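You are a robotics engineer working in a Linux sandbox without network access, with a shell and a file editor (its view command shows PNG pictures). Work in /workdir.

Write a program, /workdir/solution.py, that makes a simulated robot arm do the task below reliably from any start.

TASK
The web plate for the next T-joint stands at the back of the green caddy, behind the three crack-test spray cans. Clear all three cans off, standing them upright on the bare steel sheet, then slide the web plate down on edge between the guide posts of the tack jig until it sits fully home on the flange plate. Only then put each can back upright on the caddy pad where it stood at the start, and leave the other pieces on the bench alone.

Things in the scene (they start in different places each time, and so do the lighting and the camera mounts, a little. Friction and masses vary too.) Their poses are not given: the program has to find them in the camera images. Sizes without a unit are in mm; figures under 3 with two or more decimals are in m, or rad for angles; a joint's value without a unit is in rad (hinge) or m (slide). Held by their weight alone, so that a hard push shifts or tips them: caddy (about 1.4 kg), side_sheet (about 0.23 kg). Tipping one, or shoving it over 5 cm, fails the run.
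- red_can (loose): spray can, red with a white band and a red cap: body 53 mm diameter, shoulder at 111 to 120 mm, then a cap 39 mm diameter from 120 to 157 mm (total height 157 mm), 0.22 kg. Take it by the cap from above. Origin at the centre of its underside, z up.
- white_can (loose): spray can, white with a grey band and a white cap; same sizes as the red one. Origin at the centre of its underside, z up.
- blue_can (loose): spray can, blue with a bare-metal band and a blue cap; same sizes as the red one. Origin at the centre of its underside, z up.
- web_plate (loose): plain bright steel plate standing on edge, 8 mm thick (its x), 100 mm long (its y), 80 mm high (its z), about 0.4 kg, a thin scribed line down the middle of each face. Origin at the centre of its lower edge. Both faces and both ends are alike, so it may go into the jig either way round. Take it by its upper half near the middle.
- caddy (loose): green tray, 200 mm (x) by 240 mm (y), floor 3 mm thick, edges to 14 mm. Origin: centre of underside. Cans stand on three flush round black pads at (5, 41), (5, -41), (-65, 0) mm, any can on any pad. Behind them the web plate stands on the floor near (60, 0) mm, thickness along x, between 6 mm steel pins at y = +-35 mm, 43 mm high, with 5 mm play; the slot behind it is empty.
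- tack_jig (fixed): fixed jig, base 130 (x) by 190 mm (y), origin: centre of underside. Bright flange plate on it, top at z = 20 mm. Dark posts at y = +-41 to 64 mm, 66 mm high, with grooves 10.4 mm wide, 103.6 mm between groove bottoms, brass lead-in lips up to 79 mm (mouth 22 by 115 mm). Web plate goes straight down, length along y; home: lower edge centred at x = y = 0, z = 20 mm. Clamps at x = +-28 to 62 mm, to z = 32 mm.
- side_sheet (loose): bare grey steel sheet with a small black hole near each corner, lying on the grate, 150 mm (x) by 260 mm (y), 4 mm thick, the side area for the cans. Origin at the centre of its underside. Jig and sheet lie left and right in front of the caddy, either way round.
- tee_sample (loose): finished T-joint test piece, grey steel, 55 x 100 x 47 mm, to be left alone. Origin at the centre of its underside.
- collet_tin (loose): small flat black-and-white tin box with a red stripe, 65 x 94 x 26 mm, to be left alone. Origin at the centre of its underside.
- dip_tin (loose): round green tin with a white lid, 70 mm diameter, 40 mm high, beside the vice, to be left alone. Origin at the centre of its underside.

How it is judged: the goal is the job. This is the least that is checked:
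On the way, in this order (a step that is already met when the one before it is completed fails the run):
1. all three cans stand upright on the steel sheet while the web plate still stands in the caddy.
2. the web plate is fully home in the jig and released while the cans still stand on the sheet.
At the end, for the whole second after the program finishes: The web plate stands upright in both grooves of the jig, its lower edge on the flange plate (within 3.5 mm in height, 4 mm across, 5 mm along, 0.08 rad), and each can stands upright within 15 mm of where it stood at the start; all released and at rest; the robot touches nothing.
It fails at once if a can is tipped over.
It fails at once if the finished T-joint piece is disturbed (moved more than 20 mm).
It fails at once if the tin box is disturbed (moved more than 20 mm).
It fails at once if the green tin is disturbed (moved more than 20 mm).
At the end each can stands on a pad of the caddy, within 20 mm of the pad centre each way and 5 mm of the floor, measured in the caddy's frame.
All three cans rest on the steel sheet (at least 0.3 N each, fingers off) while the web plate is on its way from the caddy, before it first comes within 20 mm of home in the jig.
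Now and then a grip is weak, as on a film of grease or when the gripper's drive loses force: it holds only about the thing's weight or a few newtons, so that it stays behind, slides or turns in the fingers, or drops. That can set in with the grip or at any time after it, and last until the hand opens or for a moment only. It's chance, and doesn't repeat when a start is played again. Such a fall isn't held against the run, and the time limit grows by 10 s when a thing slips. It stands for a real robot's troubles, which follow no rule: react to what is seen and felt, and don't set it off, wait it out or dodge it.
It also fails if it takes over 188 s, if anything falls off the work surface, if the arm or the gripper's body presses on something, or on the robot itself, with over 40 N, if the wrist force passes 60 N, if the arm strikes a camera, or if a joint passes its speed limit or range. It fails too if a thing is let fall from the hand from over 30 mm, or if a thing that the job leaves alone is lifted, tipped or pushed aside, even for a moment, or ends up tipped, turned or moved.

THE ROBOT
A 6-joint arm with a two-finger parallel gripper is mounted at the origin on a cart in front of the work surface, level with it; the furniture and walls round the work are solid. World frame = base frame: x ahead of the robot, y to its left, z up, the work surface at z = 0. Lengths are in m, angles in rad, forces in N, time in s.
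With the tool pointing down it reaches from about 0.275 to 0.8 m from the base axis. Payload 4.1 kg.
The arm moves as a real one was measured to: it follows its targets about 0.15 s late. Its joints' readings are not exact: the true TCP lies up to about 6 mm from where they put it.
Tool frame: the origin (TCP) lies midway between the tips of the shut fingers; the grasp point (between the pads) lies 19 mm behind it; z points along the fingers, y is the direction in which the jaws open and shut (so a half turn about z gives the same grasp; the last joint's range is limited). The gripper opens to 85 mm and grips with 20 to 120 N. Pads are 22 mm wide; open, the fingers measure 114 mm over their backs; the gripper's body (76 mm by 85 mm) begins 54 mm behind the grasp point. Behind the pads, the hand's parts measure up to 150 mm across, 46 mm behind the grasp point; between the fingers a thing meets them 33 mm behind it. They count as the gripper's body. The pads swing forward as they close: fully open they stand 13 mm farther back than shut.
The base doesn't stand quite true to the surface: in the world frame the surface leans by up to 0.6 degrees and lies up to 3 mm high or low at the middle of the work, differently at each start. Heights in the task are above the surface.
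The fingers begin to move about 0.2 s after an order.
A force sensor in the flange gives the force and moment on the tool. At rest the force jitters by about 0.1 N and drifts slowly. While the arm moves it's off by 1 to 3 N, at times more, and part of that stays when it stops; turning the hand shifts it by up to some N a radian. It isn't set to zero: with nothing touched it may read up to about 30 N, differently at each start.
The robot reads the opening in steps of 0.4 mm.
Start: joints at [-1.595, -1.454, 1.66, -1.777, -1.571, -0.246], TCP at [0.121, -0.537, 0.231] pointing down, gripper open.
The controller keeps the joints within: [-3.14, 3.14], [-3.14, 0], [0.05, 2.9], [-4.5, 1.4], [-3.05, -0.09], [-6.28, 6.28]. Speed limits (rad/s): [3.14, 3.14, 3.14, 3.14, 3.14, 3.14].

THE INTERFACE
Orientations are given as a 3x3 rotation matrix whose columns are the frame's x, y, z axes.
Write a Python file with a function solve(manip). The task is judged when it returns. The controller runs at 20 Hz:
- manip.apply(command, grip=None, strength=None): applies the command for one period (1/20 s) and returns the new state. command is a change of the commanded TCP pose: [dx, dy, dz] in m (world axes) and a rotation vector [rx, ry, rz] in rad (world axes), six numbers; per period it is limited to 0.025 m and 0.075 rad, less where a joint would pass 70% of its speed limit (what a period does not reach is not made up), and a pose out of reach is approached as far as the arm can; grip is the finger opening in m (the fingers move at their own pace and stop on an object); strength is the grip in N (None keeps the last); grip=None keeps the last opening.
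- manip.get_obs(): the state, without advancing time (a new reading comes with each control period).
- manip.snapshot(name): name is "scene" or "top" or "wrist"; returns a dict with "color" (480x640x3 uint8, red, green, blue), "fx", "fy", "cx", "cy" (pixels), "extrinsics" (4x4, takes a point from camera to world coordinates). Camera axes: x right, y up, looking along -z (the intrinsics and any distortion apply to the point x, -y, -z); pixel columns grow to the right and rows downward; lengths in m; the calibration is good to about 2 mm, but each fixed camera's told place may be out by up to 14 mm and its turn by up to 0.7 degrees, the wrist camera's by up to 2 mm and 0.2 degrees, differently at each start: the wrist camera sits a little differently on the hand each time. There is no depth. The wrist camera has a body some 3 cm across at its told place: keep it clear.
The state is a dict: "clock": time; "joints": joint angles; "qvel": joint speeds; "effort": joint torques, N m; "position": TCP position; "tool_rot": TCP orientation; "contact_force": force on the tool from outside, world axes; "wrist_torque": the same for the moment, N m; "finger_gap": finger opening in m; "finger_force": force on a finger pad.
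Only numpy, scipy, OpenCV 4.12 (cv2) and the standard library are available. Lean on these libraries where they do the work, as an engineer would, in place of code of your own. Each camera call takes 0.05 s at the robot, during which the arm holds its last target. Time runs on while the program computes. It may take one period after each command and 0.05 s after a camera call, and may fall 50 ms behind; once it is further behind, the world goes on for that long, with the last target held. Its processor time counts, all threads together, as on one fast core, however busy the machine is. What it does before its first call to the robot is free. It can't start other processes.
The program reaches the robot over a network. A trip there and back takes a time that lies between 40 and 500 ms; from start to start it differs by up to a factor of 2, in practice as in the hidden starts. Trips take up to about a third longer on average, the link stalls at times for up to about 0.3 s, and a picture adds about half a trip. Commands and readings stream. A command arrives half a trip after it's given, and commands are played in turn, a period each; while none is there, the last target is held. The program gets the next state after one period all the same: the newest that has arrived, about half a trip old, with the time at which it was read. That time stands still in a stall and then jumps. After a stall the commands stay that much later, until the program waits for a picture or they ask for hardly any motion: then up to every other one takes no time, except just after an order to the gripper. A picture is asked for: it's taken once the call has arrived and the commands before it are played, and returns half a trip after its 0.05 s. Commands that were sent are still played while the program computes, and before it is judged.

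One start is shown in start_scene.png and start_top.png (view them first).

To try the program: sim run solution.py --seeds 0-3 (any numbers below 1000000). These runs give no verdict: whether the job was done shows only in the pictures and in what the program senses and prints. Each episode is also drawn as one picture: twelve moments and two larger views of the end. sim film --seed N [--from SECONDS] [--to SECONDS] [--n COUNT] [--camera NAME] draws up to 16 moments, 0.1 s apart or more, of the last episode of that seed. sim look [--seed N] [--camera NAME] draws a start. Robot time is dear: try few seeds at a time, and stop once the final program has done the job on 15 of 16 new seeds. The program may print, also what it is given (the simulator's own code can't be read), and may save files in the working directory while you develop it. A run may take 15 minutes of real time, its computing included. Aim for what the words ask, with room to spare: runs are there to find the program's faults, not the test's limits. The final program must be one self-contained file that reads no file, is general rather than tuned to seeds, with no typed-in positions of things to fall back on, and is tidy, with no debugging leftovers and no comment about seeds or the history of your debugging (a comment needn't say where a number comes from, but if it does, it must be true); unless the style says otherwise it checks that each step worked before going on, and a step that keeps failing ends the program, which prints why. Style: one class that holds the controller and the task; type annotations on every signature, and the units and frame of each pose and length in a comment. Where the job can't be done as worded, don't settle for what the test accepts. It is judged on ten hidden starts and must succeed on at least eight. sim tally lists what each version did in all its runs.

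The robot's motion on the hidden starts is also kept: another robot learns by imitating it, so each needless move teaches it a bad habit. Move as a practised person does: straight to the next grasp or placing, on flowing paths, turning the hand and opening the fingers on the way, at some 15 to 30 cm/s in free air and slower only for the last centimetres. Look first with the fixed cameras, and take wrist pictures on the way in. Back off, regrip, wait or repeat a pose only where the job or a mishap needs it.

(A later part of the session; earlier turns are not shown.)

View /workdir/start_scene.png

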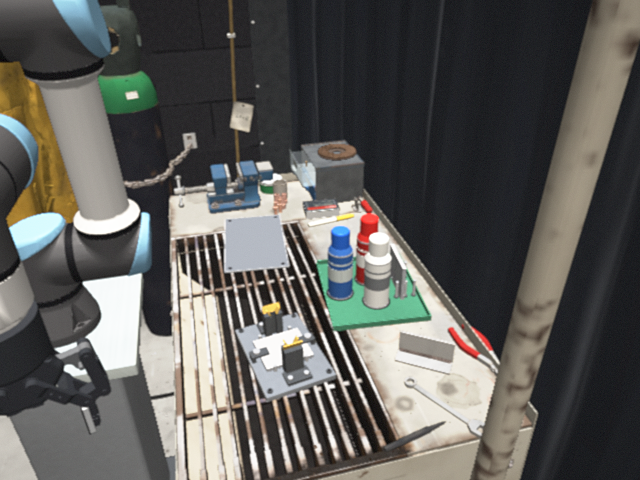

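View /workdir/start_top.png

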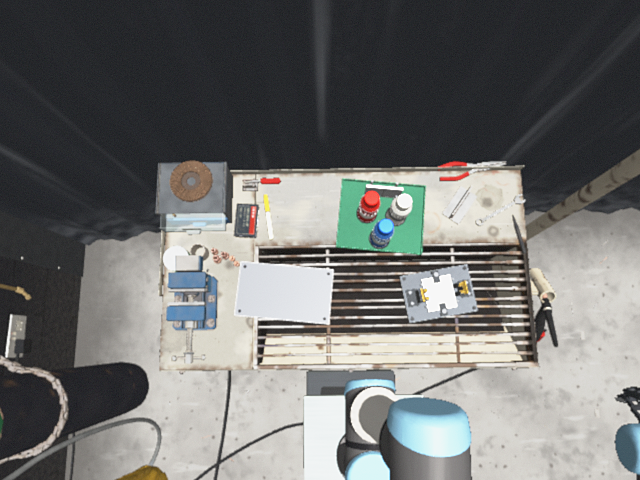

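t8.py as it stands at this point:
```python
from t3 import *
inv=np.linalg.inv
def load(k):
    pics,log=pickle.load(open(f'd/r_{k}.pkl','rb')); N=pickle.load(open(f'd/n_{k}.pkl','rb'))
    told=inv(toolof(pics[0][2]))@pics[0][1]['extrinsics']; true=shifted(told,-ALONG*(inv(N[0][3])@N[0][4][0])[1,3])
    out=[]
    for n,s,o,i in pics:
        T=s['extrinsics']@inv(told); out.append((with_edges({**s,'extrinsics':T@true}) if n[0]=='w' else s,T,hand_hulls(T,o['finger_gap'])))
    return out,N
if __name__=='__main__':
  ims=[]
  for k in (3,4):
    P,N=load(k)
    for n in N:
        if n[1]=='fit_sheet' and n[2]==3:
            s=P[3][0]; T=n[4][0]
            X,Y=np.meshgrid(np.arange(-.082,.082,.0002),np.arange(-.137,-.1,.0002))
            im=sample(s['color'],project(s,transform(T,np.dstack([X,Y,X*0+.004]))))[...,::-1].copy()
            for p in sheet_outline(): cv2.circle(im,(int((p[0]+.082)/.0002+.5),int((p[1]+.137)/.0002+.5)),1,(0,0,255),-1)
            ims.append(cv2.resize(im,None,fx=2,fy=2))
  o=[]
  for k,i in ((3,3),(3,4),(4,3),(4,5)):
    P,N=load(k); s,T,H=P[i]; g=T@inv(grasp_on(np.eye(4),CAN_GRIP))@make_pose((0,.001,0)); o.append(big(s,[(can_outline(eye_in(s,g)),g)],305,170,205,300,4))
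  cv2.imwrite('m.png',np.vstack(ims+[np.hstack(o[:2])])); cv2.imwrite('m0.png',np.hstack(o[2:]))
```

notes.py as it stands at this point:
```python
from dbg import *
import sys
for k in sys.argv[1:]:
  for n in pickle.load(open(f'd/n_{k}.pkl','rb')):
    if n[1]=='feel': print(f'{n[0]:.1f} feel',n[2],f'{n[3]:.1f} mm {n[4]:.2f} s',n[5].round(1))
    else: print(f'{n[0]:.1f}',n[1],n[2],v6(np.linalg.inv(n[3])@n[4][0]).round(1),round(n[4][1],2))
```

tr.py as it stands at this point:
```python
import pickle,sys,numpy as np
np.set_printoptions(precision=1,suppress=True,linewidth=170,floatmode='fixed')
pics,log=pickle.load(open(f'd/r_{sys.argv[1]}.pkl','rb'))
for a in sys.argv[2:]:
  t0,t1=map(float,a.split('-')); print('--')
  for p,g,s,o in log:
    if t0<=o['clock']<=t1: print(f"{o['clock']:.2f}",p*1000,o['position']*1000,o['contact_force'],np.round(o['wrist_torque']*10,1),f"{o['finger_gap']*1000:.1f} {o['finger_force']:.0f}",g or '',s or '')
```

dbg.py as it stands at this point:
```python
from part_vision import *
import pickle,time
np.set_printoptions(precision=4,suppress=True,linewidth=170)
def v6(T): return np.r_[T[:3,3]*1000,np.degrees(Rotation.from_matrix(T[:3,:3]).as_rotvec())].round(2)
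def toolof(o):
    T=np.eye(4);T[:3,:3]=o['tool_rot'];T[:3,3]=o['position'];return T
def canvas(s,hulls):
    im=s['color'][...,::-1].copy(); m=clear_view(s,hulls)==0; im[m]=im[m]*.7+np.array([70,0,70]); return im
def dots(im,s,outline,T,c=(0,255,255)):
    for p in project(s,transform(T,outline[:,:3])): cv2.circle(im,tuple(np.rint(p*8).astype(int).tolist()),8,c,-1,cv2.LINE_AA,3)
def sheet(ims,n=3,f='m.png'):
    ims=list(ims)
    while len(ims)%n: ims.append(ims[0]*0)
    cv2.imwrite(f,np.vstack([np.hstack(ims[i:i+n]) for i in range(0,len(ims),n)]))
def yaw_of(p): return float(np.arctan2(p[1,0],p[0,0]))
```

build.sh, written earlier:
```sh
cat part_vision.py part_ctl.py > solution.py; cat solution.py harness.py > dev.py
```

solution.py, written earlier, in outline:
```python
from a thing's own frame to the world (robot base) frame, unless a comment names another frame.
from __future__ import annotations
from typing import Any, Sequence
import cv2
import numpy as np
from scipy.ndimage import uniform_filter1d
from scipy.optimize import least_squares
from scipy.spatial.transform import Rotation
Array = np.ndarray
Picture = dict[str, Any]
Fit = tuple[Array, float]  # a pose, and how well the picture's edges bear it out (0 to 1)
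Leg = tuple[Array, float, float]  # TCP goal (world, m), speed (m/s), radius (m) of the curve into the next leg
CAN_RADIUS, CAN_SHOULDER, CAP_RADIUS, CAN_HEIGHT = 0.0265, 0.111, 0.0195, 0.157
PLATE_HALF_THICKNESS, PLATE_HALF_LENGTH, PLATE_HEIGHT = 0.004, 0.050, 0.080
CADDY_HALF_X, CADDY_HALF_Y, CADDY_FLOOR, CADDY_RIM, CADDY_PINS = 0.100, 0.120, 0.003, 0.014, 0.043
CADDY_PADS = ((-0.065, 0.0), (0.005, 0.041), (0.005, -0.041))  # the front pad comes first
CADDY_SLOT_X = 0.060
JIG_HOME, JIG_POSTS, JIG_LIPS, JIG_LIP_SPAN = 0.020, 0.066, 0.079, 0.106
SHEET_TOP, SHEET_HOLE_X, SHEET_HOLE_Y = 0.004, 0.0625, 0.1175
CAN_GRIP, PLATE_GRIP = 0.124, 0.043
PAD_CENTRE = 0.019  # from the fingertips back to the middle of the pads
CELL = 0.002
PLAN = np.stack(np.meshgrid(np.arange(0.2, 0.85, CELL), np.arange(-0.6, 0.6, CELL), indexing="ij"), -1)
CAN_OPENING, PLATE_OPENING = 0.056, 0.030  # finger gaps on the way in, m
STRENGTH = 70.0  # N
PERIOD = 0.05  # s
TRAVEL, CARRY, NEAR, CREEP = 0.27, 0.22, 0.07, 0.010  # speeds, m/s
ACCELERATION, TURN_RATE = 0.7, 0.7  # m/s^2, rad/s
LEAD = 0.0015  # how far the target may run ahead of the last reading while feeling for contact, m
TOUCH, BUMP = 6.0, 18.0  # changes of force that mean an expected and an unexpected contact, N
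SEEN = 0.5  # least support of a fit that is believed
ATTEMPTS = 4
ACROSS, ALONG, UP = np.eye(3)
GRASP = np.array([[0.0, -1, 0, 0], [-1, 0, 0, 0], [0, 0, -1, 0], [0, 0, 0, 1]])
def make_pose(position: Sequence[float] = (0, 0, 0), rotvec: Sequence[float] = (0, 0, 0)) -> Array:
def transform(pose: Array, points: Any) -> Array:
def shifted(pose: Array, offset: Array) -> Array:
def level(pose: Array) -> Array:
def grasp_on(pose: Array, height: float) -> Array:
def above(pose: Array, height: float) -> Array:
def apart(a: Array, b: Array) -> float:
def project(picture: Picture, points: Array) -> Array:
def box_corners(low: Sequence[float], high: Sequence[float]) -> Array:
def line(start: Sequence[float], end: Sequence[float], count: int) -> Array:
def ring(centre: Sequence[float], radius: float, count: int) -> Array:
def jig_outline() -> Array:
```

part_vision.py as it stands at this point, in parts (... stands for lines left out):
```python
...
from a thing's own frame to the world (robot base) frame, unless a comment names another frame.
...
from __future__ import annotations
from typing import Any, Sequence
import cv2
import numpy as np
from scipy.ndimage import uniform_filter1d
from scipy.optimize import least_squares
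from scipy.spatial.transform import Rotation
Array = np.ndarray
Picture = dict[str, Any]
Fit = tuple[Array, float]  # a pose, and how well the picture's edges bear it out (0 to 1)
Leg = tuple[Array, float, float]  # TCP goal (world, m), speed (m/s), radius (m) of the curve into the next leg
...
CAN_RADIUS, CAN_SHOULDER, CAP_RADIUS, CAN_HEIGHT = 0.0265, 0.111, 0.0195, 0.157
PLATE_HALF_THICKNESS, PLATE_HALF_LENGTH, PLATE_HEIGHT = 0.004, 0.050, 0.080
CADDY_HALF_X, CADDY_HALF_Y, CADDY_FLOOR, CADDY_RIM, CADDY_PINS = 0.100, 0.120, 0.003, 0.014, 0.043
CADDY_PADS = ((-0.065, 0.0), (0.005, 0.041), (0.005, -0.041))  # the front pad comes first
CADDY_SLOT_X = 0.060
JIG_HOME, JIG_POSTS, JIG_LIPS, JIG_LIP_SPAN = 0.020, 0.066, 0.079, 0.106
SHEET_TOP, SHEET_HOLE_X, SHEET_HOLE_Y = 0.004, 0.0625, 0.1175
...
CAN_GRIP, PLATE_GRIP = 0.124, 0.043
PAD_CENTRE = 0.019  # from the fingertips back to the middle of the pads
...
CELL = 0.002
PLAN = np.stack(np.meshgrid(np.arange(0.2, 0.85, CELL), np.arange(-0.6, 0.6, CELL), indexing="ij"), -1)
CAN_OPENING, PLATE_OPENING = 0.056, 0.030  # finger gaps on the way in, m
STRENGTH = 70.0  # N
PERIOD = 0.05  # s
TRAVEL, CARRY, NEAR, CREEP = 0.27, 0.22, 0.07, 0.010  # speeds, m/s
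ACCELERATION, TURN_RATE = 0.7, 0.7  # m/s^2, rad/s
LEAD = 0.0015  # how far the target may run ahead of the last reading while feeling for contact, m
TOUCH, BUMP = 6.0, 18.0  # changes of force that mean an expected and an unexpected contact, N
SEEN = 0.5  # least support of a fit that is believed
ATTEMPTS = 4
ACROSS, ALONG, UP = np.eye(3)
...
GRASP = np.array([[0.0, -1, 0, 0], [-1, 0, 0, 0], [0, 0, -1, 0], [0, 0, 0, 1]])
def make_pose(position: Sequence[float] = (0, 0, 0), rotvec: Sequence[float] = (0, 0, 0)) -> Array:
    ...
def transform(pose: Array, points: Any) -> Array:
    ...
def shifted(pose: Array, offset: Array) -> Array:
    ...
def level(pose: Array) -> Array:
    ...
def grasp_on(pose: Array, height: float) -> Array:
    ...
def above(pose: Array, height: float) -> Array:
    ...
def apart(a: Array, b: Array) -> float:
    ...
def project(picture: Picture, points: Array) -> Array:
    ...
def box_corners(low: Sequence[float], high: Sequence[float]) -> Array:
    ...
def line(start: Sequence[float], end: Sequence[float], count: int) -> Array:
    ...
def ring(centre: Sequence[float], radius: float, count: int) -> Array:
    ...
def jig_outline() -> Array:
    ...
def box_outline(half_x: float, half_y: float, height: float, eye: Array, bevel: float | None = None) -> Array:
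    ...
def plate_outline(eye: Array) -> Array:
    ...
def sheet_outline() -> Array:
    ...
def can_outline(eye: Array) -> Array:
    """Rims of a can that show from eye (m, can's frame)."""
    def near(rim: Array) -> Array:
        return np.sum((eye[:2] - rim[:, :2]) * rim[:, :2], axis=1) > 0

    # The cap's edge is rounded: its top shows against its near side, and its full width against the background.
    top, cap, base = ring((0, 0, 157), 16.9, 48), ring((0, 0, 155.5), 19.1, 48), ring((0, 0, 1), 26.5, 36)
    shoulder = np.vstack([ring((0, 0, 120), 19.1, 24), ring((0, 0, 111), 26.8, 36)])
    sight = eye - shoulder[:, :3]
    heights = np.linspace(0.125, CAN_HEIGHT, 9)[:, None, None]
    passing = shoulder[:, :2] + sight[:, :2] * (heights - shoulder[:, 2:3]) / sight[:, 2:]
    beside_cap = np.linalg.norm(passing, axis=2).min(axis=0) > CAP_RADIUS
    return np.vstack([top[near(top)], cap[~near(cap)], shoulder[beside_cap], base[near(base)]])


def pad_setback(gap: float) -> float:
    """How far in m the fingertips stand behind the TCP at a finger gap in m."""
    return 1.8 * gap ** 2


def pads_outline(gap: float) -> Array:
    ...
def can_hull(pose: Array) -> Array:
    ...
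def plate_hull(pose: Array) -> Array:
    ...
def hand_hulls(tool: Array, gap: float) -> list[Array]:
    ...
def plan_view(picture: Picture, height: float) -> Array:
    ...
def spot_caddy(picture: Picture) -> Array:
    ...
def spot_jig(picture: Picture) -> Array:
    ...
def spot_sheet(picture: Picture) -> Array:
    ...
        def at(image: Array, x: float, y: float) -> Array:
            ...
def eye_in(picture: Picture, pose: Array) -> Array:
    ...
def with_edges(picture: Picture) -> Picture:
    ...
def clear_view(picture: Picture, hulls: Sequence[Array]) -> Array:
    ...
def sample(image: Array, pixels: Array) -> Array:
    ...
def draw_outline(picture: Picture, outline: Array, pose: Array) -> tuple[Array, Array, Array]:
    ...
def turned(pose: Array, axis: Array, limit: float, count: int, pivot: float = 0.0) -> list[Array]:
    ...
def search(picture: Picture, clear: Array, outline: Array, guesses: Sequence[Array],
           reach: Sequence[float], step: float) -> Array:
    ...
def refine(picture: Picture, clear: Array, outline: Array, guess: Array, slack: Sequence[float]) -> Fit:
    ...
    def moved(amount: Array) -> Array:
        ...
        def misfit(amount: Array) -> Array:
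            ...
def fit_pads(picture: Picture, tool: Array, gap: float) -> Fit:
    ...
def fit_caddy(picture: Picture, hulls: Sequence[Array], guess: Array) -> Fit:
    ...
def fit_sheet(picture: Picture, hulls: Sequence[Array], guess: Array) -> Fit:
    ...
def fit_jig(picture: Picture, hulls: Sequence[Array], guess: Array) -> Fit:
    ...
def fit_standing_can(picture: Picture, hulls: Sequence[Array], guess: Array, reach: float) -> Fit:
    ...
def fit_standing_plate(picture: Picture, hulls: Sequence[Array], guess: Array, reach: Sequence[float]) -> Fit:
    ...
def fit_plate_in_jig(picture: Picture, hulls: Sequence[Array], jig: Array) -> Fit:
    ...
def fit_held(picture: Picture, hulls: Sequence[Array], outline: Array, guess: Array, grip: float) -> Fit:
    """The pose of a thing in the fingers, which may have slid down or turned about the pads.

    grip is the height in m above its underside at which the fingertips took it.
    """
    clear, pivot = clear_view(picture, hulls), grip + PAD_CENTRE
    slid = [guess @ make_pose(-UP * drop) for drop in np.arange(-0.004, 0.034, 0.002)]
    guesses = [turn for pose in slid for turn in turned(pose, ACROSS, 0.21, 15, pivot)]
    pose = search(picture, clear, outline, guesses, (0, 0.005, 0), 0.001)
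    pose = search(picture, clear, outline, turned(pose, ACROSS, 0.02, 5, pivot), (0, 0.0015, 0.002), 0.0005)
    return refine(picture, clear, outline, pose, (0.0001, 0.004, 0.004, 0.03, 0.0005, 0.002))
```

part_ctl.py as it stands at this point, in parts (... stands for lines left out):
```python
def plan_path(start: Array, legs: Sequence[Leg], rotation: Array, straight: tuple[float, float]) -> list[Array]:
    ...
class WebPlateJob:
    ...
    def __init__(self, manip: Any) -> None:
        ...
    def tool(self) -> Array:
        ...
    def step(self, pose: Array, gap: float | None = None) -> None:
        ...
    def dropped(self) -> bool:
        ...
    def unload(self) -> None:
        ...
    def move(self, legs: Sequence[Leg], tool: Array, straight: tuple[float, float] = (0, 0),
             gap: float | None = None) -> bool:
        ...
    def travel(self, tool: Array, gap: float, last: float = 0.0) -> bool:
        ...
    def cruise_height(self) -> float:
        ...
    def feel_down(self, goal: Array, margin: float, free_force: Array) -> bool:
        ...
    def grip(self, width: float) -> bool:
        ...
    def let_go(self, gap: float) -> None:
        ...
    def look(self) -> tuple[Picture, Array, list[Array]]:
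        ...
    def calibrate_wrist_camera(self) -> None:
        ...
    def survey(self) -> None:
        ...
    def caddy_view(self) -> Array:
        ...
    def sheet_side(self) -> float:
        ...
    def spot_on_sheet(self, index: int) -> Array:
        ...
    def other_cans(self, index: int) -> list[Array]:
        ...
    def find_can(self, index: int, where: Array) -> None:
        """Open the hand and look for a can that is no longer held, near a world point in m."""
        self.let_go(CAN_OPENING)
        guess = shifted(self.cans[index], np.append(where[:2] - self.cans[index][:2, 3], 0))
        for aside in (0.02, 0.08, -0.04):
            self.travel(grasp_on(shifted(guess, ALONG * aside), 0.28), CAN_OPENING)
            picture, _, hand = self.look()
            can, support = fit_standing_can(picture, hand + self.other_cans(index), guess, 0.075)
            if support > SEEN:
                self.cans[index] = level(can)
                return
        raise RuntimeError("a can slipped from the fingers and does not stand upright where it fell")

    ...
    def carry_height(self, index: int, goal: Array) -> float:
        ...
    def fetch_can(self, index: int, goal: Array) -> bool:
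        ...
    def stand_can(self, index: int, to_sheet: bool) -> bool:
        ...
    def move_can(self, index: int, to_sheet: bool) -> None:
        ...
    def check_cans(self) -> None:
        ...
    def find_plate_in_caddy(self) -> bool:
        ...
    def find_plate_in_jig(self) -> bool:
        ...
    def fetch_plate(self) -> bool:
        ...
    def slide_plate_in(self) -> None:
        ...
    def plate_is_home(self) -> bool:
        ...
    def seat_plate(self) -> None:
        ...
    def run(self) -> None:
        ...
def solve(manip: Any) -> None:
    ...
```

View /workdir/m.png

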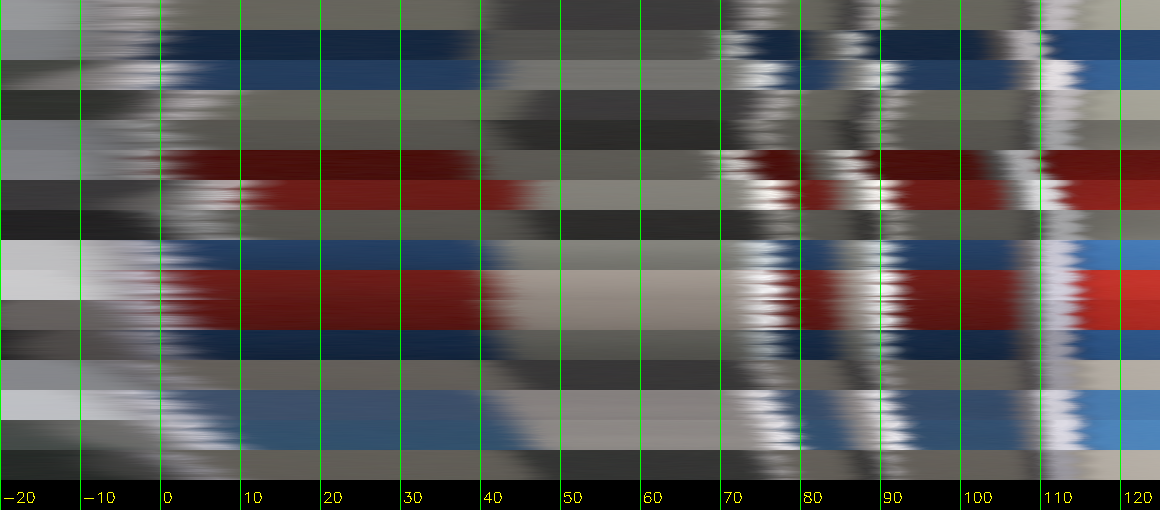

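```bash
cd /workdir; python3 - <<'E'
s=open('part_vision.py').read()
def cut(a,b,new):
    global s
    i=s.index(a); j=s.index(b,i) if b else len(s); s=s[:i]+new+s[j:]
cut("    top, cap, base = ring","def pad_setback",'''    top, cap = ring((0, 0, 157), 16.9, 64), ring((0, 0, 155.5), 19.1, 64)
    body = np.vstack([ring((0, 0, z), 26.5, 36) for z in (1, 41, 77, 91)])  # base, band and two thin rings
    shoulder = np.vstack([ring((0, 0, 120), 19.1, 36), ring((0, 0, 111), 26.8, 36)])
    sight = eye - shoulder[:, :3]
    heights = np.linspace(0.125, CAN_HEIGHT, 9)[:, None, None]
    passing = shoulder[:, :2] + sight[:, :2] * (heights - shoulder[:, 2:3]) / sight[:, 2:]
    beside_cap = np.linalg.norm(passing, axis=2).min(axis=0) > CAP_RADIUS
    parts = [top[near(top)], cap[~near(cap)], shoulder[beside_cap], body[near(body)]]
    distance = np.linalg.norm(eye[:2])
    if distance > 1.5 * CAN_RADIUS:
        for side in (-1, 1):
            angle = np.arctan2(eye[1], eye[0]) + side * np.arccos(CAN_RADIUS / distance)
            x, y = 26.4 * np.cos(angle), 26.4 * np.sin(angle)
            parts.append(line((x, y, 5), (x, y, 105), 16))
    return np.vstack(parts)


''')
cut("    slid = [guess",None,'''
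    def closest(pose: Array, along: float) -> Fit:
        pose = search(picture, clear, outline, turned(pose, ACROSS, 0.02, 5, pivot), (0, along, 0.003), 0.0005)
        return refine(picture, clear, outline, pose, (0.0001, 0.004, 0.004, 0.015, 0.0005, 0.002))

    slid = [guess @ make_pose(-UP * drop) for drop in np.arange(-0.006, 0.034, 0.002)]
    guesses = [turn for pose in slid for turn in turned(pose, ACROSS, 0.2, 17, pivot)]
    unmoved = closest(guess, 0.004)
    moved = closest(search(picture, clear, outline, guesses, (0, 0.011, 0), 0.001), 0.001)
    return moved if moved[1] > unmoved[1] + 0.05 else unmoved
''')
open('part_vision.py','w').write(s)
E
sh build.sh
cat > t11.py <<'E'
from t8 import *
from solution import *
import sys
rng=np.random.default_rng(0)
for k in map(int,sys.argv[1:]):
    P,N=load(k)
    for n in N:
        if n[1]!='fit_held': continue
        s,T,H=P[n[2]]; g=n[3]; grip=(inv(g)@T)[2,3]; ol=can_outline if grip>.1 else plate_outline
        t=time.time(); f=fit_held(s,H,ol(eye_in(s,g)),g,grip); t=time.time()-t; E=[]
        for i in range(5):
            d=make_pose((0,rng.uniform(-.005,.005),-rng.uniform(0,.026)))@make_pose(UP*(grip+.019),ACROSS*rng.normal(0,.05))@make_pose(-UP*(grip+.019))
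            g2=f[0]@inv(d); f2=fit_held(s,H,ol(eye_in(s,g2)),g2,grip); e=v6(inv(f[0])@f2[0]); E.append(f'{e[1]:.0f},{e[2]:.0f}')
        print(k,n[2],'can  ' if grip>.1 else 'plate',v6(inv(g)@f[0])[1:4].round(1),round(f[1],2),f'{t:.2f}s',*E)
E
python3 t11.py 5 6 7 8
```

```text
5 3 can   [2.2 0.6 0.8] 0.83 0.16s -0,0 -0,-0 -0,0 -0,0 -0,0
5 4 can   [2.5 1.6 0.6] 0.8 0.13s -0,0 0,0 -0,0 -0,0 -0,0
5 5 can   [2.  1.6 0.6] 0.81 0.13s 0,0 0,-0 0,-0 0,0 -0,0
5 7 plate [ 0.2 -0.8  0.1] 0.81 0.11s 0,-0 0,-0 0,-0 0,-0 0,0
5 9 can   [1.8 1.  0.9] 0.84 0.13s 0,0 0,0 0,0 -0,0 0,-0
5 10 can   [2.2 0.9 0.7] 0.83 0.13s 0,1 0,1 0,1 -0,0 0,0
5 11 can   [1.3 0.5 1.1] 0.76 0.13s 0,0 0,0 0,-0 -1,-0 -0,0
6 3 can   [2.7 0.6 0.9] 0.79 0.13s -1,0 0,0 -0,0 0,-0 0,-0
6 4 can   [ 2.7 -0.4 -0.1] 0.84 0.13s 0,0 -0,0 -0,0 0,0 0,0
6 5 can   [ 1.9  0.6 -0.1] 0.83 0.13s 0,-0 0,-0 0,-0 0,0 1,2
6 7 plate [0.4 1.8 0.2] 0.86 0.11s -0,-0 0,-0 0,-0 0,-0 0,-0
6 9 can   [1.8 1.8 0.8] 0.8 0.13s 0,-0 0,-0 -0,0 -0,-2 -0,-2
6 10 can   [ 1.8 -0.8 -0.1] 0.87 0.13s 0,-0 0,-0 0,-0 1,-0 0,-0
6 11 can   [2.1 0.5 1.2] 0.81 0.13s -0,0 -1,0 -0,0 -0,0 0,0
7 3 can   [2.9 0.7 0.9] 0.79 0.17s -0,-0 0,-0 0,0 0,0 -0,0
7 4 can   [3.4 1.6 1. ] 0.73 0.13s 0,-0 0,-0 0,-0 -0,-0 -0,0
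7 5 can   [4.  0.4 0.9] 0.78 0.14s -0,1 0,-0 0,-0 0,-0 0,1
7 7 plate [0.6 2.6 0.4] 0.92 0.14s 0,-0 0,-0 0,-0 -0,-0 0,-0
7 9 can   [-1.2 -1.9  3.6] 0.78 0.17s -6,-2 -7,-2 -7,-2 -6,-2 -7,-2
7 11 can   [ 4.  -6.1  0.9] 0.81 0.15s -0,-1 0,-0 -0,-0 0,-0 0,-0
7 12 can   [3.4 1.6 0.7] 0.72 0.13s -0,-0 -0,-0 -1,8 0,0 0,0
7 13 can   [2.8 0.3 0.4] 0.77 0.13s 0,0 -0,0 -0,0 0,0 0,0
8 3 can   [1.9 0.8 0.2] 0.75 0.13s 0,0 -0,0 -0,0 1,-0 -0,0
8 4 can   [1.8 1.2 0.3] 0.8 0.13s -0,0 -0,-0 -0,-0 -0,0 -0,1
8 5 can   [2.2 1.4 0.4] 0.77 0.13s 0,-0 -2,0 -0,0 0,0 0,0
8 7 plate [ 0.5 -1.4 -0.2] 0.94 0.11s -0,5 -0,-0 -0,-0 -0,-0 -0,0
8 9 can   [2.2 1.4 0.2] 0.79 0.13s -0,0 0,-0 0,0 -0,0 -2,0
8 10 can   [1.9 1.  0.1] 0.81 0.13s -0,-0 -0,-0 -0,-0 -0,-0 -0,-0
8 11 can   [ 1.5  0.4 -0.3] 0.78 0.13s -0,0 0,-0 0,-0 0,-0 1,1
```

```bash
cd /workdir; python3 - <<'E'
s=open('part_ctl.py').read()
s=s.replace('''        guess = shifted(self.cans[index], np.append(where[:2] - self.cans[index][:2, 3], 0))
''','''        nearest = min((self.homes[index], self.spot_on_sheet(index)), key=lambda pose: apart(pose, make_pose(where)))
        guess = shifted(nearest, np.append(where[:2] - nearest[:2, 3], 0))
''')
open('part_ctl.py','w').write(s)
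E
sed -i 's/unmoved\[1\] + 0.05/unmoved[1] + 0.02/' part_vision.py; sh build.sh; python3 t11.py 7 8 | cut -c1-90; sim run dev.py --seeds 6-13 | grep -v drawn
```

```text
7 3 can   [2.9 0.7 0.9] 0.79 0.14s 0,-0 0,-0 -0,0 -0,-0 -0,-0
7 4 can   [3.4 1.6 1. ] 0.73 0.13s -0,-0 0,-0 0,-0 -0,-0 0,-0
7 5 can   [4.  0.4 0.9] 0.78 0.13s -0,0 -0,0 -0,0 -0,0 -0,0
7 7 plate [0.6 2.6 0.4] 0.92 0.11s 0,-0 0,-0 0,-0 0,0 0,0
7 9 can   [-1.2 -1.9  3.6] 0.78 0.13s -7,-1 -7,-2 -6,-2 -6,-2 -7,-2
7 11 can   [ 4.  -6.1  0.9] 0.81 0.14s -0,-1 0,-0 0,-1 -0,-1 0,-1
7 12 can   [3.4 1.6 0.7] 0.72 0.13s -0,0 0,0 -0,0 -0,-0 -0,-0
7 13 can   [2.8 0.3 0.4] 0.77 0.14s 0,0 0,0 -0,0 -0,0 0,0
8 3 can   [1.9 0.8 0.2] 0.75 0.14s -0,-0 -0,-0 -0,-0 -0,0 -0,-0
8 4 can   [1.8 1.2 0.3] 0.8 0.14s 0,-0 0,-0 0,-0 0,-0 0,0
8 5 can   [2.2 1.4 0.4] 0.77 0.14s 0,-0 -0,-0 -0,0 0,0 0,-0
8 7 plate [ 0.5 -1.4 -0.2] 0.94 0.11s 0,-0 -0,0 0,-0 0,-0 0,-0
8 9 can   [2.2 1.4 0.2] 0.79 0.14s -0,-0 -0,0 0,-0 -0,0 -0,0
8 10 can   [1.9 1.  0.1] 0.81 0.14s 0,-0 -1,0 -0,-0 -0,0 -0,0
8 11 can   [ 1.5  0.4 -0.3] 0.78 0.17s -0,-0 -0,-0 0,-0 -0,0 -0,0
seed 6: ran (65.34 s, 1.86 s of it while the program computed)
  peaks (forces smoothed over 0.04 s; joint_speed as a share of its limit): {'wrist_N': 20.97, 'joint_speed': 0.24}
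  printed:
    done: the web plate is home and the cans are back on their pads
    log 11 snap 0.39 min support 0.77 touch 0.6 -1.5 -0.5 -0.4 0.8 0.6 1.0
seed 7: ran (61.58 s, 1.97 s of it while the program computed)
  peaks (forces smoothed over 0.04 s; joint_speed as a share of its limit): {'wrist_N': 16.45, 'joint_speed': 0.25}
  printed:
    done: the web plate is home and the cans are back on their pads
    log 9 snap 0.29 min support 0.74 touch 1.3 -2.8 0.5 -0.1 0.5 0.5 0.5
seed 8: ran (67.83 s, 2.02 s of it while the program computed)
  peaks (forces smoothed over 0.04 s; joint_speed as a share of its limit): {'wrist_N': 20.51, 'joint_speed': 0.31}
  printed:
    a can has moved in the fingers
    a can has moved in the fingers
    done: the web plate is home and the cans are back on their pads
    log 12 snap 0.38 min support 0.76 touch -0.6 -0.5 2.1 -0.2 0.6 0.6 0.7
seed 9: ran (62.65 s, 1.89 s of it while the program computed)
  peaks (forces smoothed over 0.04 s; joint_speed as a share of its limit): {'wrist_N': 18.84, 'joint_speed': 0.23}
  printed:
    done: the web plate is home and the cans are back on their pads
    log 10 snap 0.24 min support 0.73 touch -1.7 -0.4 0.4 -0.5 0.5 0.8 0.7
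seed 10: ran (67.67 s, 1.98 s of it while the program computed)
  peaks (forces smoothed over 0.04 s; joint_speed as a share of its limit): {'wrist_N': 18.18, 'joint_speed': 0.25}
  printed:
    the web plate is not home
    done: the web plate is home and the cans are back on their pads
    log 15 snap 0.27 min support 0.76 touch 0.4 -0.3 -0.6 0.1 0.7 0.5 0.8
seed 11: ran (65.59 s, 1.68 s of it while the program computed)
  peaks (forces smoothed over 0.04 s; joint_speed as a share of its limit): {'wrist_N': 21.43, 'joint_speed': 0.24}
  printed:
    done: the web plate is home and the cans are back on their pads
    log 14 snap 0.30 min support 0.79 touch 0.2 -1.5 0.5 -1.4 0.5 0.5 0.7
seed 12: ran (63.68 s, 1.65 s of it while the program computed)
  peaks (forces smoothed over 0.04 s; joint_speed as a share of its limit): {'wrist_N': 17.7, 'joint_speed': 0.26}
  printed:
    done: the web plate is home and the cans are back on their pads
    log 13 snap 0.28 min support 0.76 touch 0.8 -1.2 -1.0 -0.2 0.6 0.5 0.7
seed 13: ran (67.49 s, 1.71 s of it while the program computed)
  peaks (forces smoothed over 0.04 s; joint_speed as a share of its limit): {'wrist_N': 17.74, 'joint_speed': 0.25}
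  printed:
    done: the web plate is home and the cans are back on their pads
    log 16 snap 0.38 min support 0.73 touch 0.8 -0.2 -0.7 -0.4 0.7 0.6 0.9
8 run
```

```bash
cd /workdir; python3 notes.py 12 | grep -E "held|feel"; python3 notes.py 15 | sed -n 12,24p; python3 tr.py 15 28.3-31 | cut -c1-140; python3 t11.py 12; python3 -c "
from dbg import *
P=pickle.load(open('d/r_12.pkl','rb'))[0]; Q=pickle.load(open('d/r_15.pkl','rb'))[0]
sheet([P[i][1]['color'][...,::-1] for i in (4,5,9)]+[Q[i][1]['color'][...,::-1] for i in (6,7,8)])"
```

View /workdir/m.png

```text
9.8 fit_held 3 [-0.   2.   1.6  0.7  0.   0. ] 0.83
11.6 feel True -0.6 mm 1.16 s [-1.  -0.1 10.1]
18.3 fit_held 4 [0.1 2.6 1.6 0.3 0.  0. ] 0.81
19.9 feel True -0.5 mm 1.15 s [-2.4  0.7 10.3]
26.7 fit_held 5 [-0.   1.5  3.1  0.6 -0.  -0. ] 0.8
28.3 feel True 2.1 mm 1.00 s [-2.2 -0.4 11.4]
36.0 fit_held 7 [-0.   0.3  1.  -0.  -0.  -0. ] 0.83
38.8 feel True -0.2 mm 1.25 s [-2.5 -0.7 11.2]
46.8 fit_held 9 [-0.  -1.3 -3.3 -0.  -0.  -0. ] 0.83
48.3 feel True 0.6 mm 1.10 s [-2.4  0.1  9. ]
55.0 fit_held 10 [0.  2.5 1.2 0.8 0.  0. ] 0.86
56.2 feel True 0.6 mm 0.65 s [-1.2  1.1 11. ]
63.2 fit_held 11 [-0.   1.   1.2  0.9  0.   0. ] 0.76
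64.4 feel True 0.7 mm 0.65 s [-2.9  1.  12.2]
26.7 feel True -0.6 mm 1.05 s [-1.5  0.8 12.2]
29.8 fit_standing_plate 6 [0.3 1.9 1.  0.1 1.1 0.2] 0.92
33.6 fit_standing_plate 7 [-0.2 -0.2  0.   0.   0.9  0.2] 0.91
38.0 fit_held 8 [ 0.   0.4 -0.2  0.1 -0.   0. ] 0.77
38.1 fit_jig 8 [-2.1  0.8  2.8 -0.   0.6 -0.1] 0.94
40.6 feel True 0.1 mm 1.05 s [-2.2 -0.6 11.8]
42.4 fit_jig 9 [-0.3 -0.3 -0.1  0.   0.2  0. ] 0.87
42.4 fit_standing_plate 9 [-0.7  0.3 -1.5  0.2  0.2  0. ] 0.83
42.4 fit_plate_in_jig 9 [-0.7  0.3 18.5  0.2  0.2  0. ] 0.83
48.0 fit_held 10 [-0.   1.2  1.3  0.6  0.   0. ] 0.85
49.1 feel True 0.7 mm 0.56 s [-2.1  0.7 10.7]
55.4 fit_held 11 [0.  3.  0.8 1.  0.  0. ] 0.8
56.6 feel True 0.5 mm 0.64 s [-1.7  1.1  9.7]
--
28.31 [579.2 -44.9 187.4] [514.5 -92.2 187.7] [ 3.8 21.3 11.8] [-1.1  4.1 -6.2] 56.0 0  70.0
28.36 [590.2 -37.0 187.4] [525.4 -84.4 187.7] [ 4.2 20.3 10.6] [-1.4  3.9 -6.4] 56.0 0  70.0
28.41 [601.1 -29.1 187.4] [536.4 -76.5 187.7] [ 2.7 21.1 11.1] [-1.4  3.9 -6.3] 51.4 0  70.0
28.46 [612.1 -21.2 187.4] [547.3 -68.6 187.7] [ 5.0 20.9 12.5] [-1.3  4.0 -6.4] 44.0 0  70.0
28.52 [623.1 -13.4 187.4] [560.1 -59.4 187.7] [ 5.6 21.2 12.9] [-1.2  4.1 -6.4] 35.2 0  70.0
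28.56 [634.0  -5.5 187.4] [569.2 -52.8 187.7] [ 4.5 21.6 12.0] [-1.5  3.8 -6.4] 30.6 0  70.0
28.61 [644.9   2.4 187.4] [580.2 -45.0 187.7] [ 4.7 20.5 11.1] [-1.4  3.7 -6.3] 29.9 0  70.0
28.66 [655.5  10.0 187.4] [591.2 -37.1 187.7] [ 3.2 21.9 11.0] [-1.4  3.8 -6.4] 29.9 0  70.0
28.72 [665.1  16.9 187.1] [604.0 -27.9 187.8] [ 3.8 21.4 11.2] [-1.5  3.8 -6.5] 29.9 0  70.0
28.77 [673.3  22.8 185.9] [615.0 -20.0 187.8] [ 3.6 19.7 10.8] [-1.3  3.9 -6.2] 29.9 0  70.0
28.81 [680.1  27.7 183.6] [624.1 -13.4 187.8] [ 5.0 20.5 12.0] [-1.2  4.0 -6.4] 29.9 0  70.0
28.87 [685.5  31.6 180.0] [636.8  -4.3 187.8] [ 4.6 21.5 12.6] [-1.4  3.6 -6.5] 29.9 0  70.0
28.92 [689.8  34.6 175.2] [647.3   3.3 187.7] [ 4.3 20.8 13.2] [-1.1  3.4 -6.3] 29.9 0  70.0
28.97 [693.0  37.0 169.0] [657.1  10.5 187.3] [ 4.7 21.3 12.3] [-0.8  3.2 -6.2] 29.9 0  70.0
29.02 [695.2  38.6 161.3] [666.0  16.9 186.3] [ 4.6 21.2 11.4] [-0.8  3.1 -6.3] 29.9 0  70.0
29.07 [696.4  39.4 152.4] [673.6  22.5 184.5] [ 5.0 20.7 11.3] [-0.7  3.2 -6.4] 29.9 0  70.0
29.12 [696.8  39.7 143.6] [680.0  27.2 181.6] [ 4.5 20.0 11.4] [-0.6  3.0 -6.1] 29.9 0  70.0
29.16 [696.9  39.8 136.1] [684.4  30.5 178.3] [ 4.9 21.0 11.8] [-0.7  3.2 -6.2] 29.9 0  70.0
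29.21 [696.9  39.8 130.3] [688.7  33.6 173.2] [ 3.5 20.7 13.1] [-0.6  3.3 -6.3] 29.9 0  70.0
29.26 [696.9  39.8 126.3] [691.9  36.0 166.8] [ 4.4 22.1 12.8] [-0.9  3.5 -6.8] 29.9 0  70.0
29.31 [696.9  39.8 124.0] [694.1  37.6 159.2] [ 3.6 21.1 12.5] [-0.8  3.4 -6.4] 29.9 0  70.0
29.37 [696.9  39.8 123.1] [695.6  38.7 149.9] [ 4.2 21.5 12.1] [-1.0  3.8 -6.5] 29.9 0  70.0
29.41 [696.9  39.8 122.9] [696.1  39.2 143.6] [ 4.8 21.0 12.9] [-0.8  4.2 -6.5] 29.9 0  70.0
29.81 [696.9  39.8 122.6] [696.9  39.8 123.1] [ 3.7 20.5 12.1] [-1.3  3.9 -6.2] 29.9 0  70.0
29.86 [696.9  39.8 121.4] [696.9  39.8 123.0] [ 3.8 20.7 11.8] [-1.3  3.9 -6.3] 29.9 0  70.0
29.91 [696.9  39.9 118.8] [696.9  39.8 122.9] [ 3.6 20.4 11.8] [-1.3  3.9 -6.2] 29.9 0  70.0
29.97 [697.0  40.0 114.4] [696.9  39.8 122.9] [ 3.8 20.5 12.2] [-1.3  3.9 -6.3] 29.9 0  70.0
30.02 [697.0  40.2 108.3] [696.9  39.8 122.8] [ 3.4 20.5 12.4] [-1.2  3.9 -6.2] 29.9 0  70.0
30.06 [697.1  40.4 100.5] [696.9  39.8 122.5] [ 3.8 20.3 12.4] [-1.3  3.9 -6.2] 29.9 0  70.0
30.11 [697.1  40.7  91.3] [697.0  39.8 121.5] [ 3.8 21.1 12.7] [-1.3  4.0 -6.4] 29.9 0  70.0
30.17 [697.2  41.0  82.1] [697.0  39.9 119.0] [ 4.4 20.5 12.8] [-1.2  4.2 -6.4] 29.9 0  70.0
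30.21 [697.3  41.2  73.9] [697.1  40.0 116.2] [ 4.8 20.6 12.1] [-1.3  4.2 -6.5] 29.9 0 0.03 70.0
30.26 [697.3  41.4  67.5] [697.2  40.1 111.6] [ 5.0 20.5 12.8] [-1.1  4.3 -6.5] 29.9 0  70.0
30.31 [697.3  41.5  62.7] [697.3  40.3 105.6] [ 5.1 21.4 13.3] [-1.4  4.1 -6.6] 29.9 0  70.0
30.36 [697.3  41.6  58.8] [697.4  40.5  98.0] [ 5.0 20.3 12.4] [-1.2  4.1 -6.3] 29.9 0  70.0
30.42 [697.3  41.6  55.3] [697.4  40.8  88.5] [ 3.1 21.7 10.7] [-1.5  3.9 -6.4] 29.9 0  70.0
30.47 [697.3  41.6  51.8] [697.3  41.0  80.6] [ 3.7 21.3 11.7] [-1.3  4.2 -6.6] 29.9 0  70.0
30.51 [697.3  41.6  48.3] [697.3  41.2  74.7] [ 4.3 21.7 11.7] [-1.2  4.2 -6.5] 29.9 0  70.0
30.57 [697.3  41.6  45.2] [697.3  41.4  67.7] [ 4.5 20.1 11.5] [-1.0  4.2 -6.2] 29.9 0  70.0
30.61 [697.3  41.6  43.1] [697.3  41.5  63.6] [ 3.8 21.2 10.9] [-1.5  3.9 -6.4] 29.9 0  70.0
30.66 [697.3  41.6  42.1] [697.3  41.5  59.3] [ 3.8 21.6 11.6] [-1.4  3.8 -6.3] 29.9 0  70.0
30.72 [697.3  41.6  41.9] [697.3  41.6  54.7] [ 3.6 21.4 12.6] [-1.3  4.1 -6.3] 29.9 0  70.0
30.77 [697.3  41.6  41.9] [697.3  41.6  51.2] [ 3.8 21.0 12.5] [-1.5  3.9 -6.6] 29.9 0  70.0
30.82 [697.3  41.6  41.9] [697.3  41.6  48.0] [ 4.5 21.1 12.9] [-1.3  4.1 -6.6] 29.9 0  70.0
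30.86 [697.3  41.6  41.9] [697.3  41.6  45.9] [ 4.6 20.6 12.5] [-1.1  4.4 -6.6] 29.9 0  70.0
30.91 [697.3  41.6  41.9] [697.2  41.6  44.0] [ 3.9 21.3 12.3] [-1.2  4.2 -6.5] 29.9 0  70.0
30.96 [697.3  41.6  41.9] [697.3  41.6  43.0] [ 4.0 21.3 12.6] [-1.2  4.2 -6.5] 29.9 0  70.0
12 3 can   [2.  1.6 0.7] 0.83 0.25s -0,-0 -0,0 -0,0 0,-0 -0,0
12 4 can   [2.6 1.6 0.3] 0.81 0.24s 0,0 0,0 0,0 0,0 0,0
12 5 can   [1.5 3.1 0.6] 0.8 0.24s 0,0 0,-0 -1,-2 -0,-1 -0,-2
12 7 plate [ 0.3  1.  -0. ] 0.83 0.20s -0,0 0,-0 0,-1 -0,0 0,-1
12 9 can   [-1.3 -3.3 -0. ] 0.83 0.24s -0,0 -1,1 0,2 -0,1 0,2
12 10 can   [2.5 1.2 0.8] 0.86 0.18s -0,0 -0,-0 -0,0 0,0 -1,-0
12 11 can   [1.  1.2 0.9] 0.76 0.13s -0,0 -0,0 -1,0 0,0 -0,0
```

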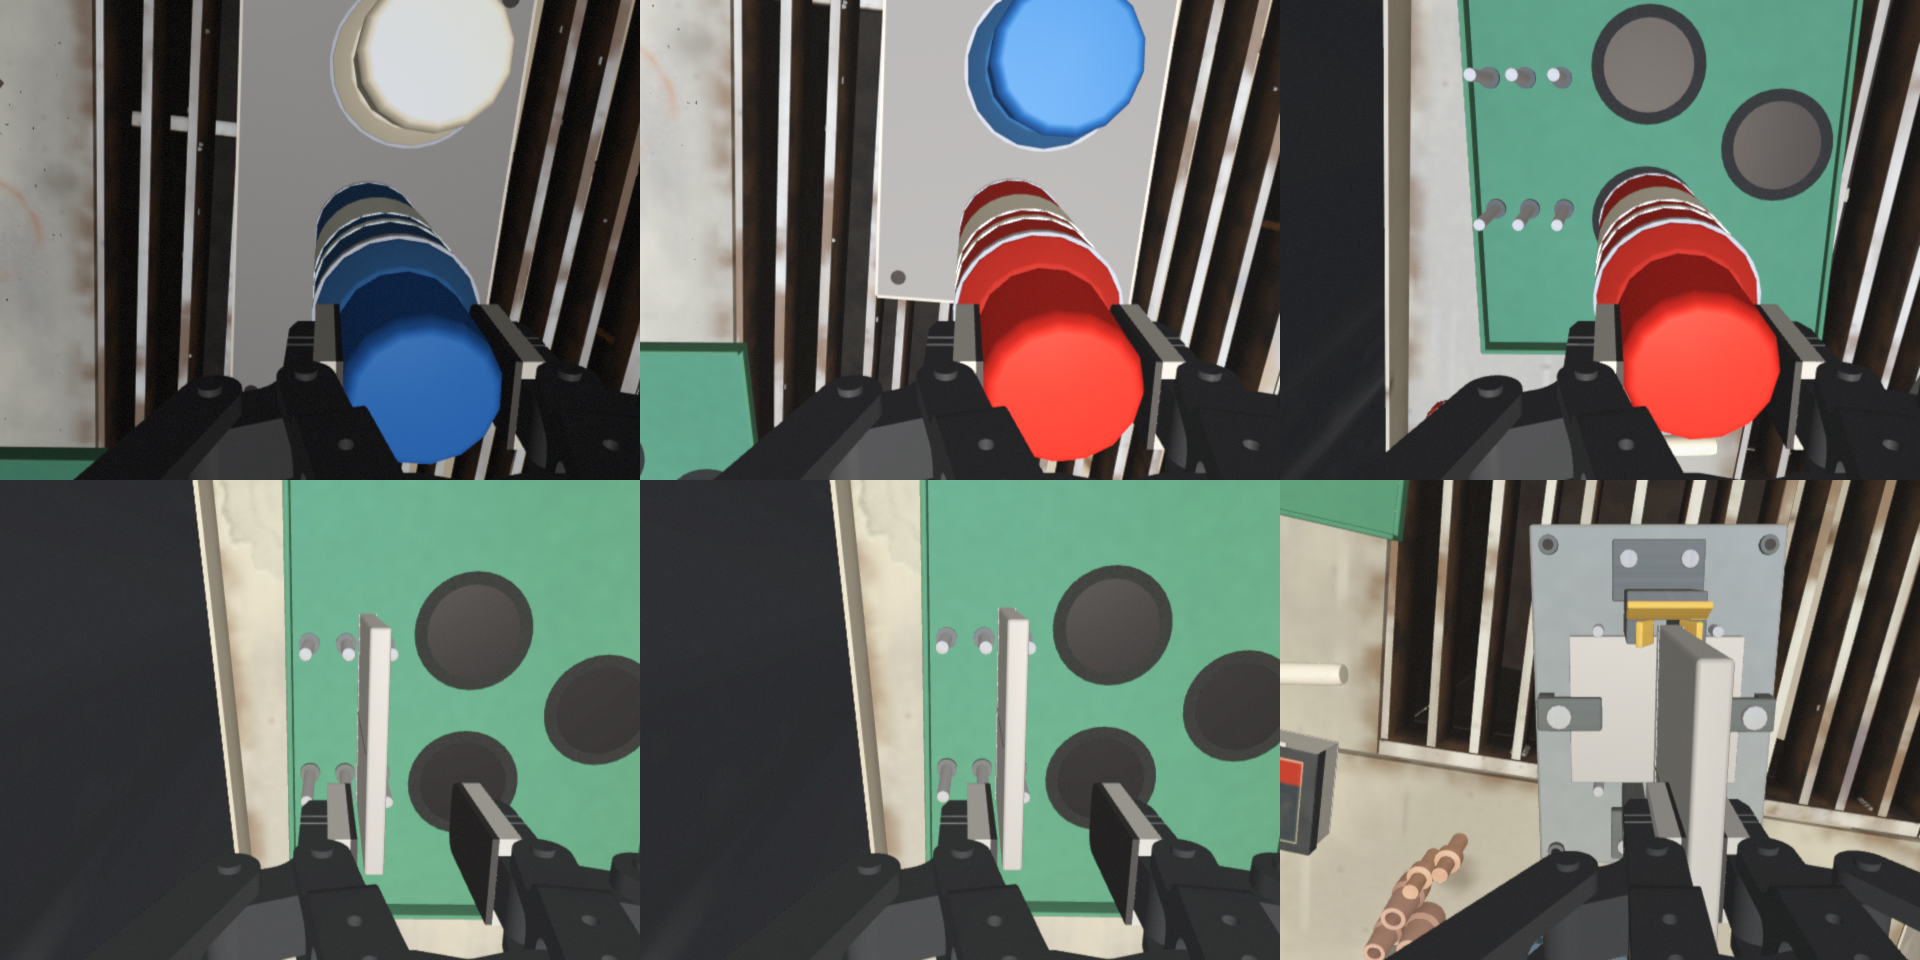

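```bash
cd /workdir; python3 tr.py 15 31.2-33.3 | cut -c1-140; cat > weak.py <<'E'
import pickle,sys,numpy as np
for k in sys.argv[1:]:
    pics,log=pickle.load(open(f'd/r_{k}.pkl','rb')); out=[]; seg=None
    for p,g,s,o in log:
        if g==0.0: seg=[]
        elif g and seg is not None:
            F=np.array([x['finger_force'] for x in seg]); i=np.argmax(F>30) if (F>30).any() else -1
            out.append(f"{seg[0]['clock']:.0f}s:{F[i:].min():.0f}N/{min(x['finger_gap'] for x in seg)*1000:.0f}"); seg=None
        if seg is not None: seg.append(o)
    print(k,*out)
E
python3 weak.py 5 6 7 8 9 10 11 12 13 14 15 16
```

```text
--
31.21 [697.3  41.6  41.9] [697.4  41.6  41.9] [ 4.0 21.7 13.1] [-1.3  4.2 -6.6] 10.6 0  70.0
31.27 [697.3  41.6  41.9] [697.4  41.6  42.1] [ 4.4 21.6 13.7] [-1.2  3.6 -6.6] 7.0 69  70.0
31.31 [697.3  41.6  41.9] [697.4  41.6  42.1] [ 3.9 21.6 13.6] [-1.3  3.7 -6.6] 7.0 69  70.0
31.37 [697.3  41.6  42.2] [697.5  41.6  42.1] [ 3.8 21.9 13.8] [-1.3  3.7 -6.6] 7.0 69  70.0
31.41 [697.3  41.6  43.4] [697.5  41.6  42.1] [ 4.3 21.7 13.1] [-1.4  3.1 -6.5] 7.0 69  70.0
31.47 [697.3  41.6  46.0] [697.5  41.6  42.1] [ 4.2 21.8 13.6] [-1.3  3.0 -6.7] 7.0 69  70.0
31.51 [697.3  41.6  50.4] [697.4  41.6  42.0] [ 4.4 21.4 12.4] [-1.5  2.3 -6.5] 7.7 22  70.0
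31.56 [697.3  41.6  56.5] [697.4  41.6  42.0] [ 4.2 21.5 11.6] [-1.6  2.0 -6.5] 7.7 16  70.0
31.61 [697.3  41.6  64.4] [697.3  41.6  42.2] [ 4.2 21.7 10.6] [-1.6  2.6 -6.5] 7.7 15  70.0
31.67 [697.3  41.6  73.8] [697.2  41.6  43.1] [ 4.6 22.2 10.6] [-1.6  2.5 -6.6] 7.7 15  70.0
31.71 [697.3  41.6  84.4] [697.2  41.6  44.7] [ 5.1 21.6  9.6] [-1.7  2.0 -6.6] 7.7 15  70.0
31.76 [697.2  41.7  95.3] [697.1  41.6  47.9] [ 5.2 21.5  9.7] [-1.7  2.3 -6.7] 7.7 13  70.0
31.82 [696.6  42.1 106.1] [697.1  41.6  53.5] [ 4.7 20.5 10.3] [-1.5  3.3 -6.7] 7.7 11  70.0
31.86 [695.0  43.1 116.0] [697.1  41.6  58.9] [ 4.7 21.8  9.7] [-1.6  4.0 -6.7] 7.7 9  70.0
31.89 [692.4  44.8 124.6] [697.2  41.6  64.0] [ 4.4 20.9  9.8] [-1.5  4.4 -6.5] 7.7 8  70.0
31.96 [688.7  47.2 131.5] [697.3  41.6  75.9] [ 4.5 20.6 10.3] [-1.6  3.7 -6.4] 7.4 14  70.0
32.02 [684.0  50.3 137.1] [697.2  41.7  87.6] [ 5.3 20.5 10.1] [-1.8  3.4 -6.5] 2.1 0  70.0
32.07 [680.3  52.8 141.6] [696.8  42.0  97.8] [ 4.2 20.5 11.6] [-1.8  3.6 -6.5] 0.0 0  70.0
32.11 [677.5  54.6 145.0] [696.2  42.5 105.6] [ 3.6 21.1 12.2] [-1.8  3.3 -6.3] 0.0 0  70.0
32.16 [675.6  55.8 147.2] [694.6  43.5 114.0] [ 4.8 20.6 11.5] [-2.0  3.2 -6.5] 0.0 0  70.0
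32.22 [674.6  56.5 148.4] [691.6  45.4 122.9] [ 5.1 19.5 11.4] [-1.9  3.3 -6.5] 0.0 0  70.0
32.26 [674.6  56.5 148.4] [688.8  47.3 128.6] [ 4.0 20.4 11.4] [-1.5  3.7 -6.4] 0.0 0 0.03 70.0
32.31 [674.6  56.5 148.4] [685.2  49.6 134.4] [ 4.3 20.7 11.9] [-1.3  4.2 -6.6] 0.0 0  70.0
32.36 [674.6  56.5 148.4] [681.9  51.8 139.2] [ 3.3 20.4 11.6] [-1.3  4.2 -6.5] 0.0 0  70.0
32.42 [674.6  56.5 148.4] [678.9  53.9 143.5] [ 3.8 21.3 12.1] [-1.3  4.2 -6.4] 0.0 0  70.0
32.47 [674.6  56.5 148.4] [677.1  55.1 145.8] [ 3.6 21.2 12.0] [-1.3  4.4 -6.5] 0.0 0  70.0
32.52 [674.6  56.5 148.4] [676.0  55.8 147.1] [ 4.1 20.6 12.3] [-1.1  4.4 -6.3] 0.0 0  70.0
32.56 [674.6  56.5 148.4] [675.4  56.1 147.7] [ 3.6 20.7 12.2] [-1.3  4.0 -6.3] 0.0 0  70.0
32.62 [674.6  56.5 148.4] [675.0  56.3 148.1] [ 3.2 20.8 12.1] [-1.4  4.0 -6.4] 3.5 0  70.0
32.66 [674.8  56.3 148.2] [674.9  56.4 148.2] [ 3.6 21.1 12.2] [-1.3  4.0 -6.3] 9.5 0  70.0
32.68 [675.6  55.9 147.4] [674.8  56.4 148.3] [ 3.6 20.9 12.1] [-1.4  4.0 -6.3] 13.4 0  70.0
32.68 [677.2  54.8 145.6] [674.8  56.4 148.3] [ 3.6 20.9 12.1] [-1.4  4.0 -6.3] 13.4 0  70.0
32.81 [679.9  53.0 142.7] [674.7  56.4 148.3] [ 3.8 20.7 12.2] [-1.4  4.0 -6.4] 29.6 0  70.0
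32.86 [683.6  50.6 138.7] [674.7  56.4 148.3] [ 3.6 20.8 12.3] [-1.4  4.0 -6.4] 29.9 0  70.0
32.92 [687.8  47.9 134.2] [674.7  56.4 148.3] [ 3.5 21.1 12.5] [-1.3  4.0 -6.3] 29.9 0 0.03 70.0
32.96 [691.6  45.3 130.1] [674.8  56.3 148.2] [ 3.2 20.9 12.5] [-1.3  4.1 -6.2] 29.9 0  70.0
33.01 [694.5  43.5 127.0] [675.2  56.1 147.8] [ 3.5 20.8 12.5] [-1.1  4.4 -6.4] 29.9 0  70.0
33.06 [696.3  42.3 125.1] [676.2  55.5 146.9] [ 2.9 21.0 12.1] [-1.1  4.4 -6.3] 29.9 0  70.0
33.12 [697.1  41.8 124.2] [678.3  54.2 144.8] [ 2.7 21.4 12.3] [-1.0  4.4 -6.3] 29.9 0  70.0
33.16 [697.3  41.6 123.9] [680.5  52.8 142.4] [ 1.8 21.1 13.0] [-1.0  4.3 -6.1] 29.9 0  70.0
33.22 [697.3  41.6 123.9] [684.2  50.3 138.4] [ 3.0 21.9 12.0] [-1.4  4.0 -6.4] 29.9 0  70.0
5 5s:39N/37 13s:70N/38 20s:70N/38 28s:68N/7 38s:69N/38 44s:69N/38 51s:39N/37
6 5s:69N/38 13s:70N/38 20s:70N/38 28s:68N/7 39s:69N/38 46s:40N/38 52s:40N/38
7 6s:70N/38 13s:70N/38 21s:70N/38 28s:68N/7 39s:69N/37 47s:70N/37 53s:69N/38 60s:70N/38
8 6s:69N/38 14s:70N/38 22s:70N/38 30s:68N/7 42s:69N/38 49s:43N/38 56s:69N/38
9 6s:70N/37 13s:70N/38 21s:70N/38 30s:68N/7 40s:69N/38 47s:41N/38 54s:70N/37
10 5s:70N/38 14s:70N/38 22s:70N/38 30s:68N/7 40s:69N/38 48s:69N/38 55s:69N/38
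11 6s:69N/37 14s:70N/38 22s:70N/38 31s:68N/7 42s:69N/37 50s:69N/37 57s:69N/37
12 6s:69N/38 15s:70N/38 23s:70N/38 33s:68N/7 43s:69N/37 52s:69N/38 59s:69N/38
13 6s:70N/37 14s:70N/37 22s:70N/38 31s:68N/7 41s:69N/37 48s:69N/37 56s:69N/37
14 5s:41N/38 14s:42N/38 22s:42N/38 31s:68N/7 42s:41N/38 50s:42N/38 57s:70N/38
15 6s:70N/38 14s:70N/38 22s:70N/38 31s:0N/0 35s:68N/7 45s:69N/38 52s:69N/38 60s:69N/38
16 6s:70N/37 14s:70N/38 23s:70N/38 32s:68N/7 43s:69N/38 51s:69N/37 59s:69N/37
```

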